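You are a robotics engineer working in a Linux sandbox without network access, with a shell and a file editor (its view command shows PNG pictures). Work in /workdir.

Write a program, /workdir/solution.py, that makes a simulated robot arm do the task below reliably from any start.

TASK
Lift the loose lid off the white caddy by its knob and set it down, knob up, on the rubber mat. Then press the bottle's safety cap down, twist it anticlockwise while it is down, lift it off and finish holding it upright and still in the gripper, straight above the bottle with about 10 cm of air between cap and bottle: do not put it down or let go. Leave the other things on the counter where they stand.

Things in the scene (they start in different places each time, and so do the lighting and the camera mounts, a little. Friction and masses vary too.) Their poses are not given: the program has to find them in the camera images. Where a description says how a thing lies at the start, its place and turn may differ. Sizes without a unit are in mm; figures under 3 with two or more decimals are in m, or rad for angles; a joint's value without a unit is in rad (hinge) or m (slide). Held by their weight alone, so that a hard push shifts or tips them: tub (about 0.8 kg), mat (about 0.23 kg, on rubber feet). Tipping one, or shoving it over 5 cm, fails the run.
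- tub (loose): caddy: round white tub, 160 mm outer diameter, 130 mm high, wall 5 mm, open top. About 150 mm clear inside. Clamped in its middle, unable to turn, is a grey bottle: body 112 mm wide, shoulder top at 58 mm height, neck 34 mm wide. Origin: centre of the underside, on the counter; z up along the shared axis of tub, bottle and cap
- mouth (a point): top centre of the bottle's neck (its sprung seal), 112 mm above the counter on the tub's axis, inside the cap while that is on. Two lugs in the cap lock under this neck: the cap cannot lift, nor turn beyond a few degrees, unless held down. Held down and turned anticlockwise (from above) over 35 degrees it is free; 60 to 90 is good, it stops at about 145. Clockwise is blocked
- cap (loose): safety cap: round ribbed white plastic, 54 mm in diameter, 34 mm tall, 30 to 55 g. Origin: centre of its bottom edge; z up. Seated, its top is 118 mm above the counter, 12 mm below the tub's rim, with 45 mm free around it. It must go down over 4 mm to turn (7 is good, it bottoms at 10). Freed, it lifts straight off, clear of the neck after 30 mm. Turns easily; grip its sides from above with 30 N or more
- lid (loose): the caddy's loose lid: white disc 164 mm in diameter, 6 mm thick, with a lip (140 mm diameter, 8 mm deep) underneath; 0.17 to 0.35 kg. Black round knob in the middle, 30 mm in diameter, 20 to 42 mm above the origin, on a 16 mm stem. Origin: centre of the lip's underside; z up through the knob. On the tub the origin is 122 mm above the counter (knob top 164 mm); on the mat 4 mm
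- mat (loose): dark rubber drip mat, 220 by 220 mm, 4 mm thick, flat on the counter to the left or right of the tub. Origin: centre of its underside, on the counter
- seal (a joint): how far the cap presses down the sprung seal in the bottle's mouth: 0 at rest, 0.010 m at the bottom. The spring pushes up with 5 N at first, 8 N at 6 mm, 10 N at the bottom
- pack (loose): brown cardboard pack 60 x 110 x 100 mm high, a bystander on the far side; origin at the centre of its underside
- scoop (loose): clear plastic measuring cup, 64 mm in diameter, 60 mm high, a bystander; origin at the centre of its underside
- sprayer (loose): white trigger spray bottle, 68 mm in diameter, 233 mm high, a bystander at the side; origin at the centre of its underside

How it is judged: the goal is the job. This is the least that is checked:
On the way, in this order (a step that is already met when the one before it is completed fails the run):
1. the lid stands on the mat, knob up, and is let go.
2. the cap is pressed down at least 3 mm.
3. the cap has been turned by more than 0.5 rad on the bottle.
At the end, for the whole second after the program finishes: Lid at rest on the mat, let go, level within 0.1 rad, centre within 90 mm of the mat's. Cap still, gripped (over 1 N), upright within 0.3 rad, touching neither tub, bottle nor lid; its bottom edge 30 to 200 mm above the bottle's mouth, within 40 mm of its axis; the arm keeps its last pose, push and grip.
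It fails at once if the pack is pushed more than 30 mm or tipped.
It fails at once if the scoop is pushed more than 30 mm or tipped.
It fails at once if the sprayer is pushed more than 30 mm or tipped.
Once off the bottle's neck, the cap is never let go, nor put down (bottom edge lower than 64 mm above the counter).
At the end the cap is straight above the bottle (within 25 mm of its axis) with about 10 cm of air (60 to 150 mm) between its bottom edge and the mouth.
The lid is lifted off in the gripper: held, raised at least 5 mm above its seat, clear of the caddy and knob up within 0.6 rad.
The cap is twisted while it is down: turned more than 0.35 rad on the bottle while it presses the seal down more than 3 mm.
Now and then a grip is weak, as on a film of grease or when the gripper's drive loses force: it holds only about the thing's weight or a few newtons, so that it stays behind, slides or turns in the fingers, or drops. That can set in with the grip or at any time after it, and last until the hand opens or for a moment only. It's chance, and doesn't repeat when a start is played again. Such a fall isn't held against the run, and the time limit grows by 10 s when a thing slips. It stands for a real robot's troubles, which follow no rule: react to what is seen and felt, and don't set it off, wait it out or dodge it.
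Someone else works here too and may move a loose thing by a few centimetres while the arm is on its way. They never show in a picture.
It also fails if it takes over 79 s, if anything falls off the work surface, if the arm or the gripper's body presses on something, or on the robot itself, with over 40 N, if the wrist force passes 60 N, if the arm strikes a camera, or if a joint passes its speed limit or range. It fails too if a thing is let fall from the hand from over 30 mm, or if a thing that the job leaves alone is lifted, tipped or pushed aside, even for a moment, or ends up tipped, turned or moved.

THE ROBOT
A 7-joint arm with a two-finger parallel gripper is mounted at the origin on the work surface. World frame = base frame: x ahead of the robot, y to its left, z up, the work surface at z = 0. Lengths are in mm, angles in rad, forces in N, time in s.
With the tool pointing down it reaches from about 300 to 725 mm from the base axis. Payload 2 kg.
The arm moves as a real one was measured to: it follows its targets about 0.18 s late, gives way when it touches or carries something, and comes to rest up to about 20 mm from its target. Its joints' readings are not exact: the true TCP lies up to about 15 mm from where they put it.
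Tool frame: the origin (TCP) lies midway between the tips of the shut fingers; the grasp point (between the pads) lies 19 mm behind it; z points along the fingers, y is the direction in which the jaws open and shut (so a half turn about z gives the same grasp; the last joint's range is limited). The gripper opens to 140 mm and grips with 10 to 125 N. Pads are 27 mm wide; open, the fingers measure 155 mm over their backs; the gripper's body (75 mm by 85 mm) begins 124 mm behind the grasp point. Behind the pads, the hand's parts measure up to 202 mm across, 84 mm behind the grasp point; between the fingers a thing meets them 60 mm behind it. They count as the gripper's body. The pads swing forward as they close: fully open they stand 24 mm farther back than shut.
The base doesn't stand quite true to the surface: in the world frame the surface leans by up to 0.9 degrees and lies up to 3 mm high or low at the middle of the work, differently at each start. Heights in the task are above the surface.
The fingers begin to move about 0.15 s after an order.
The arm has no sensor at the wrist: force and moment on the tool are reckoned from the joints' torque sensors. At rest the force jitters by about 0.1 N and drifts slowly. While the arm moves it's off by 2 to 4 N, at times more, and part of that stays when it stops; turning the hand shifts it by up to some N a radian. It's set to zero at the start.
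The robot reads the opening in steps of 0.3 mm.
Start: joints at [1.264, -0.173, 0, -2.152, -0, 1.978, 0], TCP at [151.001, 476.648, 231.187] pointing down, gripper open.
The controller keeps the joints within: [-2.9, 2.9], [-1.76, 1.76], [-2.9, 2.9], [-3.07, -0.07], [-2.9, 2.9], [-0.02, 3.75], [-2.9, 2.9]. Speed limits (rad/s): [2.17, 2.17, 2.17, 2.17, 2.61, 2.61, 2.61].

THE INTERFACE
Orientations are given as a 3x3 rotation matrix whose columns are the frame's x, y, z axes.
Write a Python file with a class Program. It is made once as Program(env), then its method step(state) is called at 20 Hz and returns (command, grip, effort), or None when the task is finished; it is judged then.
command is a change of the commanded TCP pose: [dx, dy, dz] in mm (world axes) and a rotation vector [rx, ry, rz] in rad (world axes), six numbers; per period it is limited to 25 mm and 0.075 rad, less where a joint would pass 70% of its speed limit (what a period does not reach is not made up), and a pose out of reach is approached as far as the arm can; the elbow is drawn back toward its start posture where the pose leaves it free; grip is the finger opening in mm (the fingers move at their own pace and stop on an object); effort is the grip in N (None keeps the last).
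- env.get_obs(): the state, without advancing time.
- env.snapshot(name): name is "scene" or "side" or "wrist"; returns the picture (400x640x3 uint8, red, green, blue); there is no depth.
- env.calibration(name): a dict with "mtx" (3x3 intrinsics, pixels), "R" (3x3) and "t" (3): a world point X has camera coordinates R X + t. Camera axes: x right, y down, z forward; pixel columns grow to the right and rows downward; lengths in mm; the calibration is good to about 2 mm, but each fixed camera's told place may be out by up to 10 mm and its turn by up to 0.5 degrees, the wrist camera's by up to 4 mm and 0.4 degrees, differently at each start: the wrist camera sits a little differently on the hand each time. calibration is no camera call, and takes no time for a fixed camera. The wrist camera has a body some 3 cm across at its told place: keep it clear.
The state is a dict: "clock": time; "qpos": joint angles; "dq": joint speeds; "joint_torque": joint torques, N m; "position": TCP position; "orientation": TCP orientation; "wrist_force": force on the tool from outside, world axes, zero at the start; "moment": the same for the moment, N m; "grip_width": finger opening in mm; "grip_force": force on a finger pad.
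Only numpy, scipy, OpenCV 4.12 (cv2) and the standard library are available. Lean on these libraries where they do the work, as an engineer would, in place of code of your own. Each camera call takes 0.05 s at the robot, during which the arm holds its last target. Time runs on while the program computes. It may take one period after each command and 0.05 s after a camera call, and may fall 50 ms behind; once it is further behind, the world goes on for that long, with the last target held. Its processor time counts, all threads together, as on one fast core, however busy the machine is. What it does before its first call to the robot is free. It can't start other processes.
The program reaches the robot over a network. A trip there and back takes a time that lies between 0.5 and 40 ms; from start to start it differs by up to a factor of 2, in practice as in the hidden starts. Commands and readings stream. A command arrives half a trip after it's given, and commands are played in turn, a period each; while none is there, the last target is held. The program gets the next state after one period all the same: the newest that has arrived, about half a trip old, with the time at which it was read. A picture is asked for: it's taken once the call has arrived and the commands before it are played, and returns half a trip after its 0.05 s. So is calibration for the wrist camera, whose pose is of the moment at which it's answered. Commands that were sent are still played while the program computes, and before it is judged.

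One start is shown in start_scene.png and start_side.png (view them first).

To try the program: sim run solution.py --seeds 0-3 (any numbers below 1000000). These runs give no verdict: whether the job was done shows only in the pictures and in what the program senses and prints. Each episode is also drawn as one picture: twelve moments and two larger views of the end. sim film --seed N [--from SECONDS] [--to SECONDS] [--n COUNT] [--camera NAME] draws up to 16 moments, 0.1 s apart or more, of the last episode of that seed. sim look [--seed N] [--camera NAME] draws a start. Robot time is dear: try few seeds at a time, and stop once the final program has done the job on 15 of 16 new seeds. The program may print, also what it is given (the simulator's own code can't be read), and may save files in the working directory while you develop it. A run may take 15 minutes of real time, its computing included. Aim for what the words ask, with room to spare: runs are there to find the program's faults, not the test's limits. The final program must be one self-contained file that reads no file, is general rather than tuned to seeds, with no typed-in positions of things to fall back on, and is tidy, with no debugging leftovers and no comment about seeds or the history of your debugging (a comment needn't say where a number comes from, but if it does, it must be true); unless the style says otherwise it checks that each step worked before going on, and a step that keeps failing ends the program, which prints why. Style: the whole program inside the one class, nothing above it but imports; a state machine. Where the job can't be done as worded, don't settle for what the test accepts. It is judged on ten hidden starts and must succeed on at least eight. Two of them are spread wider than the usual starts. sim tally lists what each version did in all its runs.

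View /workdir/start_scene.png

View /workdir/start_side.png

```bash
cd /workdir; ls -la; sim --help; sim run --help; sim look --help; sim film --help; nproc; python3 -V
```

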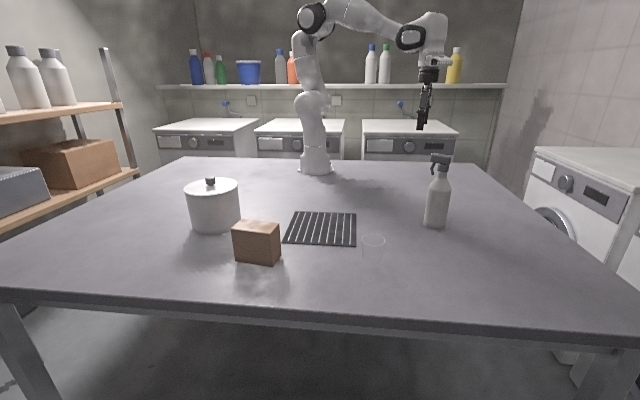

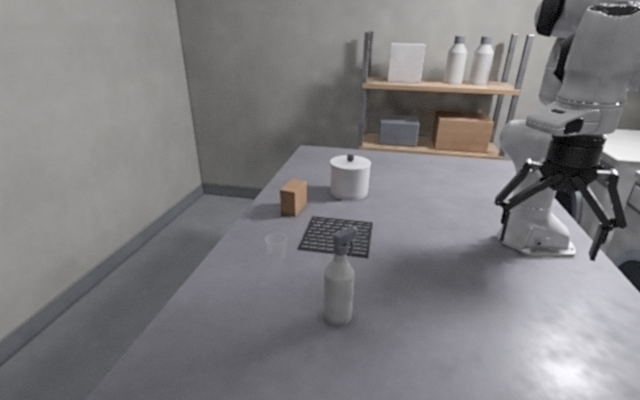

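```text
total 612
drwxr-xr-x  3 agent agent   4096 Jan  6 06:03 .
drwxr-xr-x 23 root  root    4096 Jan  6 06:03 ..
drwxr-xr-x  2 agent agent   4096 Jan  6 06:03 pics
-rw-r--r--  1 agent agent 316150 Jan  1  1970 start_scene.png
-rw-r--r--  1 agent agent 293946 Jan  1  1970 start_side.png
usage: sim [-h] {run,look,film,tally} ...

positional arguments:
  {run,look,film,tally}

options:
  -h, --help            show this help message and exit
usage: sim run [-h] [--seeds SEEDS] [--film] program

positional arguments:
  program

options:
  -h, --help     show this help message and exit
  --seeds SEEDS
  --film
usage: sim look [-h] [--seed SEED] [--camera CAMERA]

options:
  -h, --help       show this help message and exit
  --seed SEED
  --camera CAMERA
usage: sim film [-h] [--seed SEED] [--from START] [--to STOP] [--n N]
                [--camera CAMERA]

options:
  -h, --help       show this help message and exit
  --seed SEED
  --from START
  --to STOP
  --n N
  --camera CAMERA
4
Python 3.13.15
```

```bash
cd /workdir; for s in 0 1 2 3 4 5; do for c in scene side wrist; do sim look --seed $s --camera $c; done; done; ls pics; python3 -c "import cv2,scipy,numpy;print(cv2.__version__,scipy.__version__)"; python3 -c "import matplotlib"
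```

```text
picture: /workdir/pics/look_1.png
picture: /workdir/pics/look_2.png
picture: /workdir/pics/look_3.png
picture: /workdir/pics/look_4.png
picture: /workdir/pics/look_5.png
picture: /workdir/pics/look_6.png
picture: /workdir/pics/look_7.png
picture: /workdir/pics/look_8.png
picture: /workdir/pics/look_9.png
picture: /workdir/pics/look_10.png
picture: /workdir/pics/look_11.png
picture: /workdir/pics/look_12.png
picture: /workdir/pics/look_13.png
picture: /workdir/pics/look_14.png
picture: /workdir/pics/look_15.png
picture: /workdir/pics/look_16.png
picture: /workdir/pics/look_17.png
picture: /workdir/pics/look_18.png
look_1.png
look_10.png
look_11.png
look_12.png
look_13.png
look_14.png
look_15.png
look_16.png
look_17.png
look_18.png
look_2.png
look_3.png
look_4.png
look_5.png
look_6.png
look_7.png
look_8.png
look_9.png
4.12.0 1.16.1
Traceback (most recent call last):
  File "<string>", line 1, in <module>
    import matplotlib
ModuleNotFoundError: No module named 'matplotlib'
```

```bash
cd /workdir; python3 -c "
import cv2,numpy as np
im=[cv2.imread(f'pics/look_{i}.png') for i in range(1,19)]
print(im[0].shape)
cv2.imwrite('a.png',np.vstack([np.hstack(im[3*i:3*i+3]) for i in range(3)]))
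cv2.imwrite('b.png',np.vstack([np.hstack(im[3*i:3*i+3]) for i in range(3,6)]))"
```

View /workdir/a.png

View /workdir/b.png

```text
(400, 640, 3)
```

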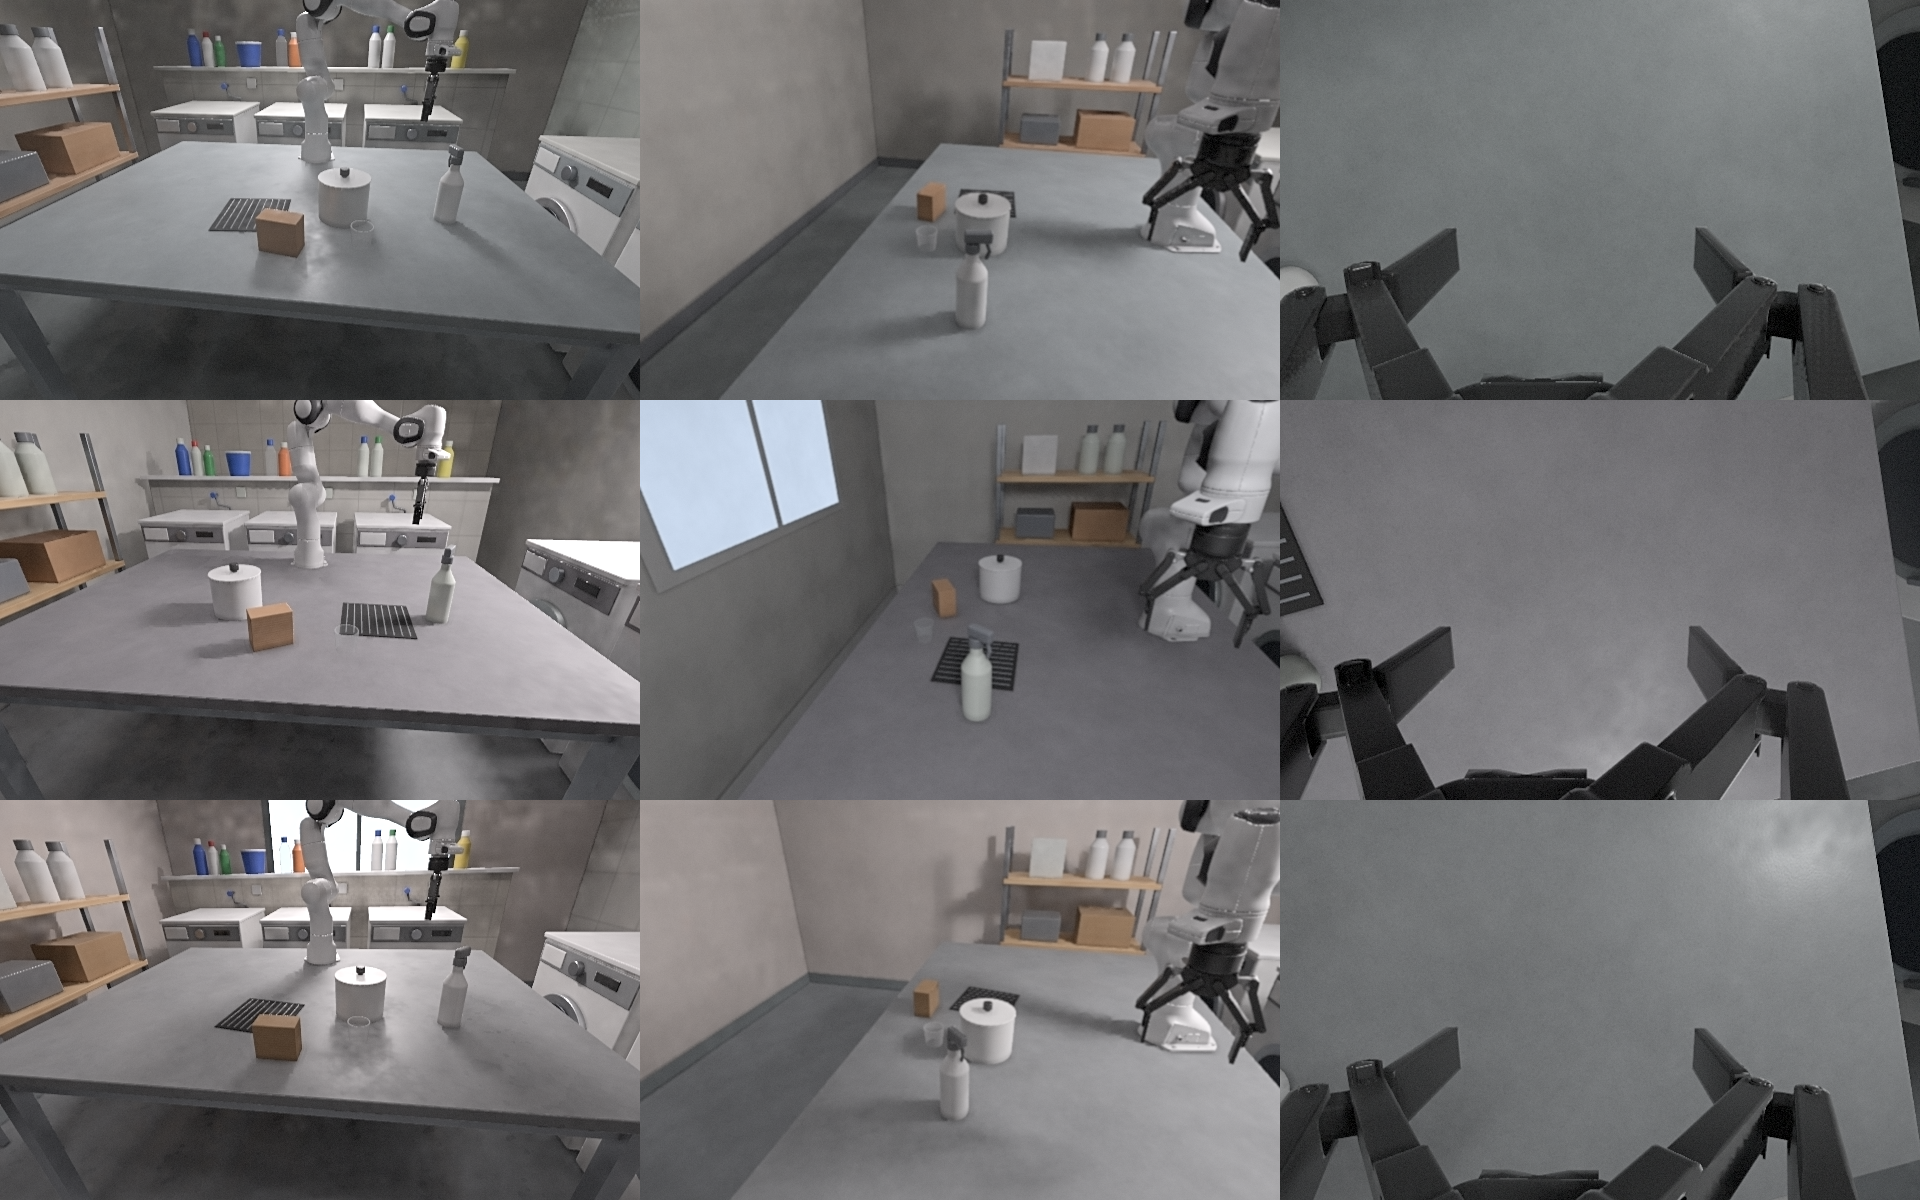

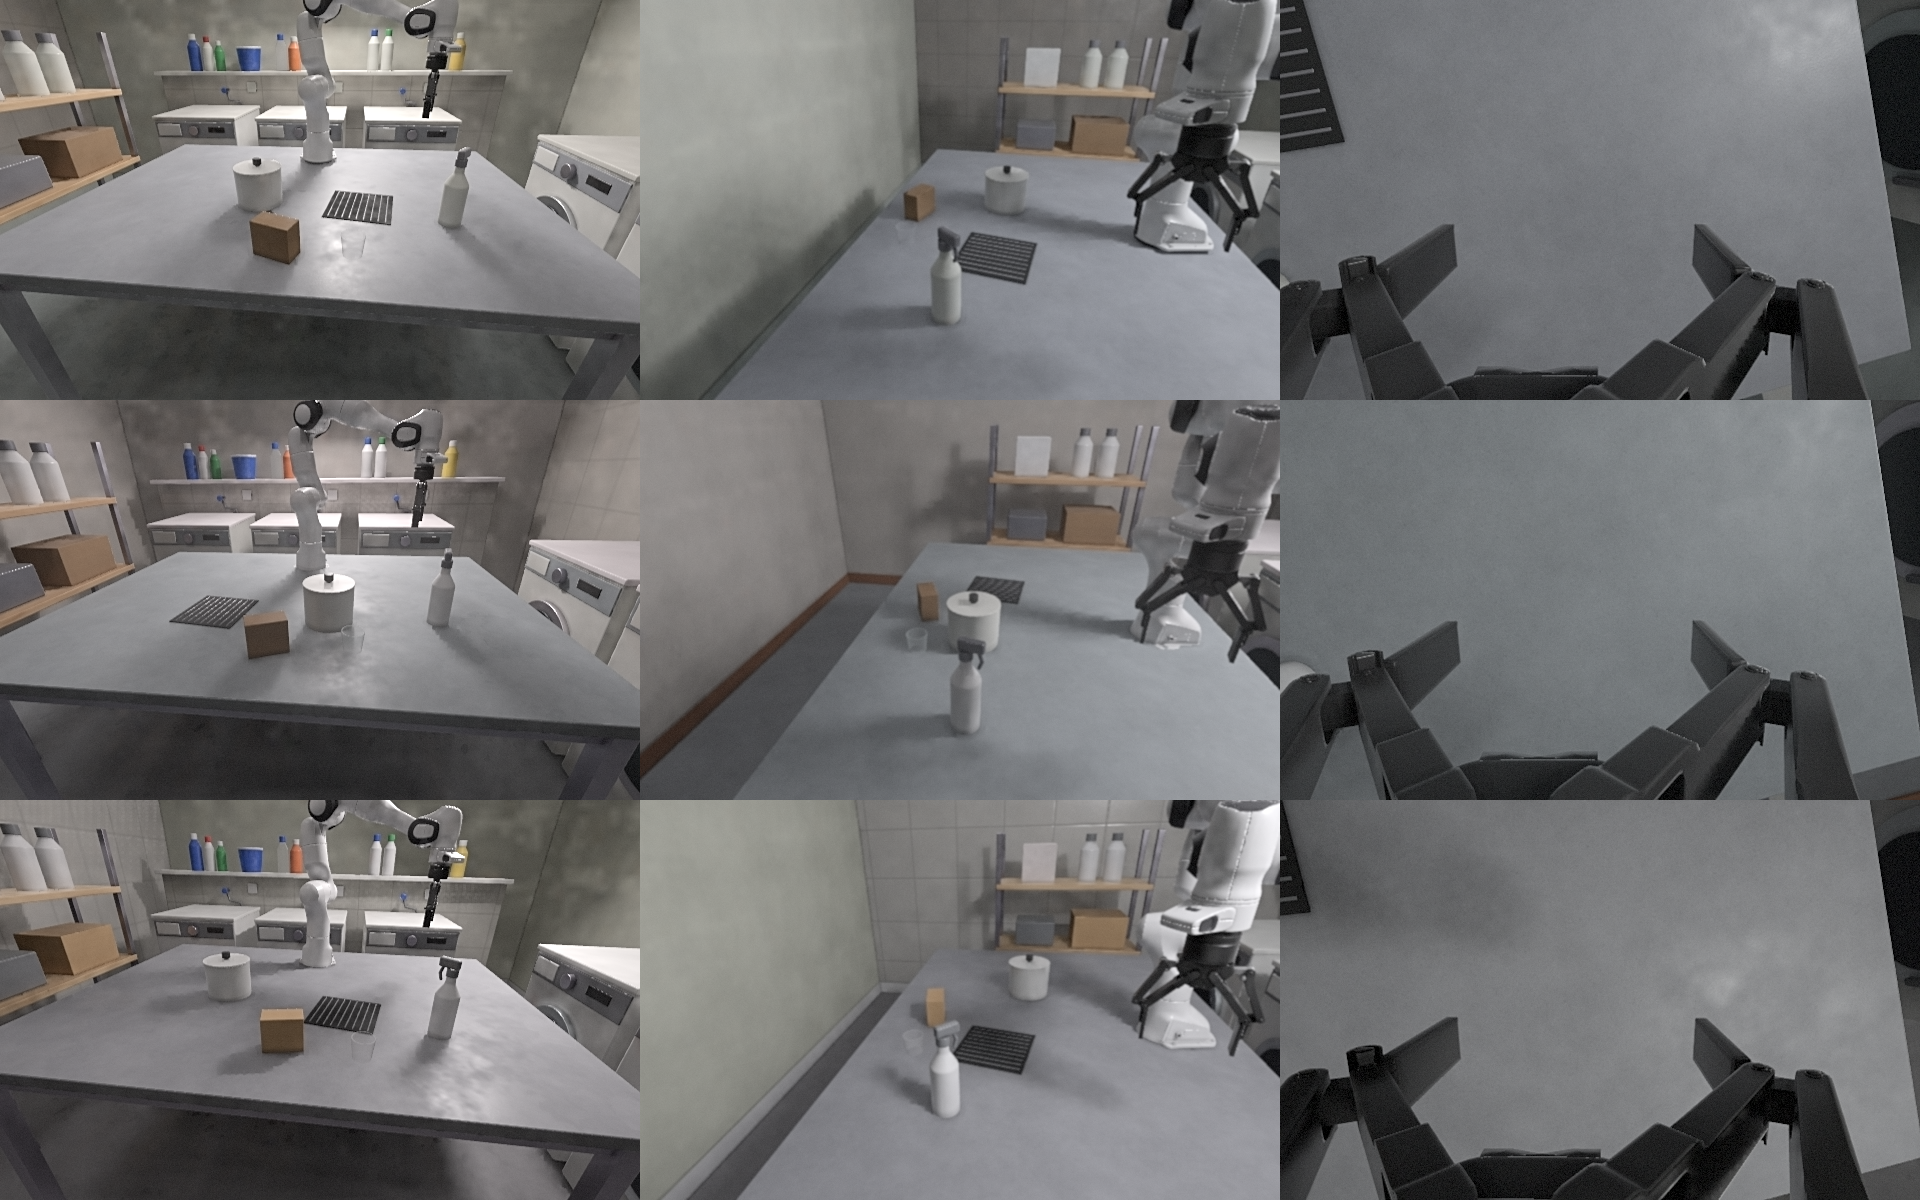

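```bash
cd /workdir; mkdir -p d; cat > probe.py <<'E'
import numpy as np, cv2, pickle, time
from scipy.spatial.transform import Rotation as Rot
class Program:
    def __init__(s, env):
        s.env=env; s.g=None; s.log=[]; s.shots=[]
    def shot(s,n):
        im=s.env.snapshot(n); c=s.env.calibration(n); o=s.env.get_obs()
        s.shots.append((n,im,c,o)); return c
    def step(s,st):
        s.st=st; s.log.append(dict(st,cmd=getattr(s,'p',None)))
        if s.g is None: s.g=s.run()
        try: return next(s.g)
        except StopIteration:
            pickle.dump((s.log,s.shots),open('/workdir/d/probe_%d.pkl'%time.time(),'wb')); return None
    def move(s,p,R,T,grip=140,wait=12):
        p0=s.p.copy(); R0=s.R; rv=(R*R0.inv()).as_rotvec(); n=int(T*20); last=0
        for i in range(1,n+1):
            u=i/n; u=u*u*(3-2*u); d=u-last; last=u
            s.p=s.p+(np.array(p)-p0)*d
            yield np.r_[(np.array(p)-p0)*d,rv*d],grip,40
        s.R=R
        for i in range(wait): yield np.zeros(6),grip,40
        print(round(s.st['clock'],2),'err',(s.st['position']-s.p).round(1),(Rot.from_matrix(s.st['orientation'])*R.inv()).as_rotvec().round(3),s.st['qpos'].round(2),s.st['wrist_force'].round(1))
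    def run(s):
        np.set_printoptions(suppress=True,precision=3,linewidth=150)
        print(s.st)
        s.p=np.array(s.st['position']); s.R=Rot.from_matrix(s.st['orientation'])
        for n in ('scene','side','wrist'):
            c=s.shot(n); print(n,c,-c['R'].T@c['t'])
        Rt=s.st['orientation']; print('cam in tool',Rt.T@(-c['R'].T@c['t']-s.p),Rt.T@c['R'].T)
        R0=s.R
        yield from s.move([200,400,380],R0,1.2)
        Rd=Rot.from_euler('z',-1.264)*R0
        yield from s.move([450,0,380],Rd,2.2)
        s.shot('wrist');s.shot('scene')
        for g in (100,80,55,30,0):
            for i in range(14): yield np.zeros(6),g,40
            s.shot('wrist'); print(s.st['grip_width'],s.st['grip_force'])
        yield from s.move([450,0,380],Rot.from_euler('z',-0.785)*Rd,1.2,80)
        s.shot('wrist')
        yield from s.move([450,0,380],Rot.from_euler('z',0.785)*Rd,1.6,80)
        s.shot('wrist')
E
sim run probe.py --seeds 0
```

```text
seed 0: ran (14.17 s)
  peaks (forces smoothed over 0.04 s; joint_speed as a share of its limit): {'wrist_N': 1.3, 'joint_speed': 0.54}
  printed:
    {'clock': 0.0, 'qpos': array([ 1.264, -0.173,  0.   , -2.154, -0.   ,  1.978,  0.   ]), 'dq': array([-0.002, -0.001, -0.002,  0.   ,  0.001,  0.003,  0.   ]), 'joint_torque': array([ -0.109, -26.058,  -0.239,  24.161,   0.644,   2.6  ,   0.105]), 'position': array([150.651, 475.554, 229.746]), 'orientation': array([[ 0.302,  0.953, -0.001],
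           [ 0.953, -0.302, -0.003],
           [-0.003,  0.   , -1.   ]]), 'wrist_force': array([0., 0., 0.]), 'moment': array([-0.002, -0.001, -0.003]), 'grip_force': 0.0, 'grip_width': 139.92}
    scene {'mtx': array([[296.515,   0.   , 320.564],
           [  0.   , 296.515, 199.822],
           [  0.   ,   0.   ,   1.   ]]), 'R': array([[-0.115,  0.993,  0.018],
           [ 0.429,  0.066, -0.901],
           [-0.896, -0.096, -0.434]]), 't': array([ -26.353, -192.367, 1496.684])} [1420.324  182.743  476.494]
    side {'mtx': array([[358.123,   0.   , 322.061],
           [  0.   , 358.123, 201.223],
           [  0.   ,   0.   ,   1.   ]]), 'R': array([[-0.981, -0.192,  0.019],
           [-0.103,  0.436, -0.894],
           [ 0.163, -0.879, -0.448]]), 't': array([ 653.243,  110.818, 1158.714])} [ 463.512 1095.625  605.299]
    wrist {'mtx': array([[351.683,   0.   , 323.256],
           [  0.   , 351.683, 198.83 ],
           [  0.   ,   0.   ,   1.   ]]), 'R': array([[-0.953,  0.302, -0.001],
           [ 0.295,  0.932,  0.211],
           [ 0.065,  0.201, -0.978]]), 't': array([ -16.883, -514.424,  352.649])} [112.787 413.818 453.113]
    cam in tool [ -70.978  -17.45  -223.149] [[-0.     0.977  0.214]
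     [-1.    -0.     0.001]
     [ 0.001 -0.214  0.977]]
    1.98 err [-2.7  6.1 -3.8] [ 0.018  0.008 -0.014] [ 1.2  -0.34 -0.07 -1.95 -0.01  1.62 -0.12] [ 0.   1.3 -1.2]
    4.78 err [-6.7 -2.9 -3.9] [-0.013  0.01   0.006] [ 0.38 -0.36 -0.3  -1.94 -0.12  1.58  0.09] [ 5.7 -7.1 -1.5]
    99.99 0.0
    79.86 0.0
    55.11 0.0
    30.03 0.0
    0.0 0.0
    10.53 err [-7.9 -3.9 -3.8] [-0.018  0.015  0.013] [-0.   -0.34  0.01 -1.94 -0.01  1.59  0.77] [  4.7 -13.    0.1]
    12.8 err [-7.4  5.3 -4.4] [ 0.015  0.016 -0.016] [ 0.13 -0.34 -0.1  -1.94 -0.02  1.59 -0.74] [ 3.1 -1.2 -0. ]
seed 0 drawn, picture: /workdir/pics/film_1_0.png
1 run
```

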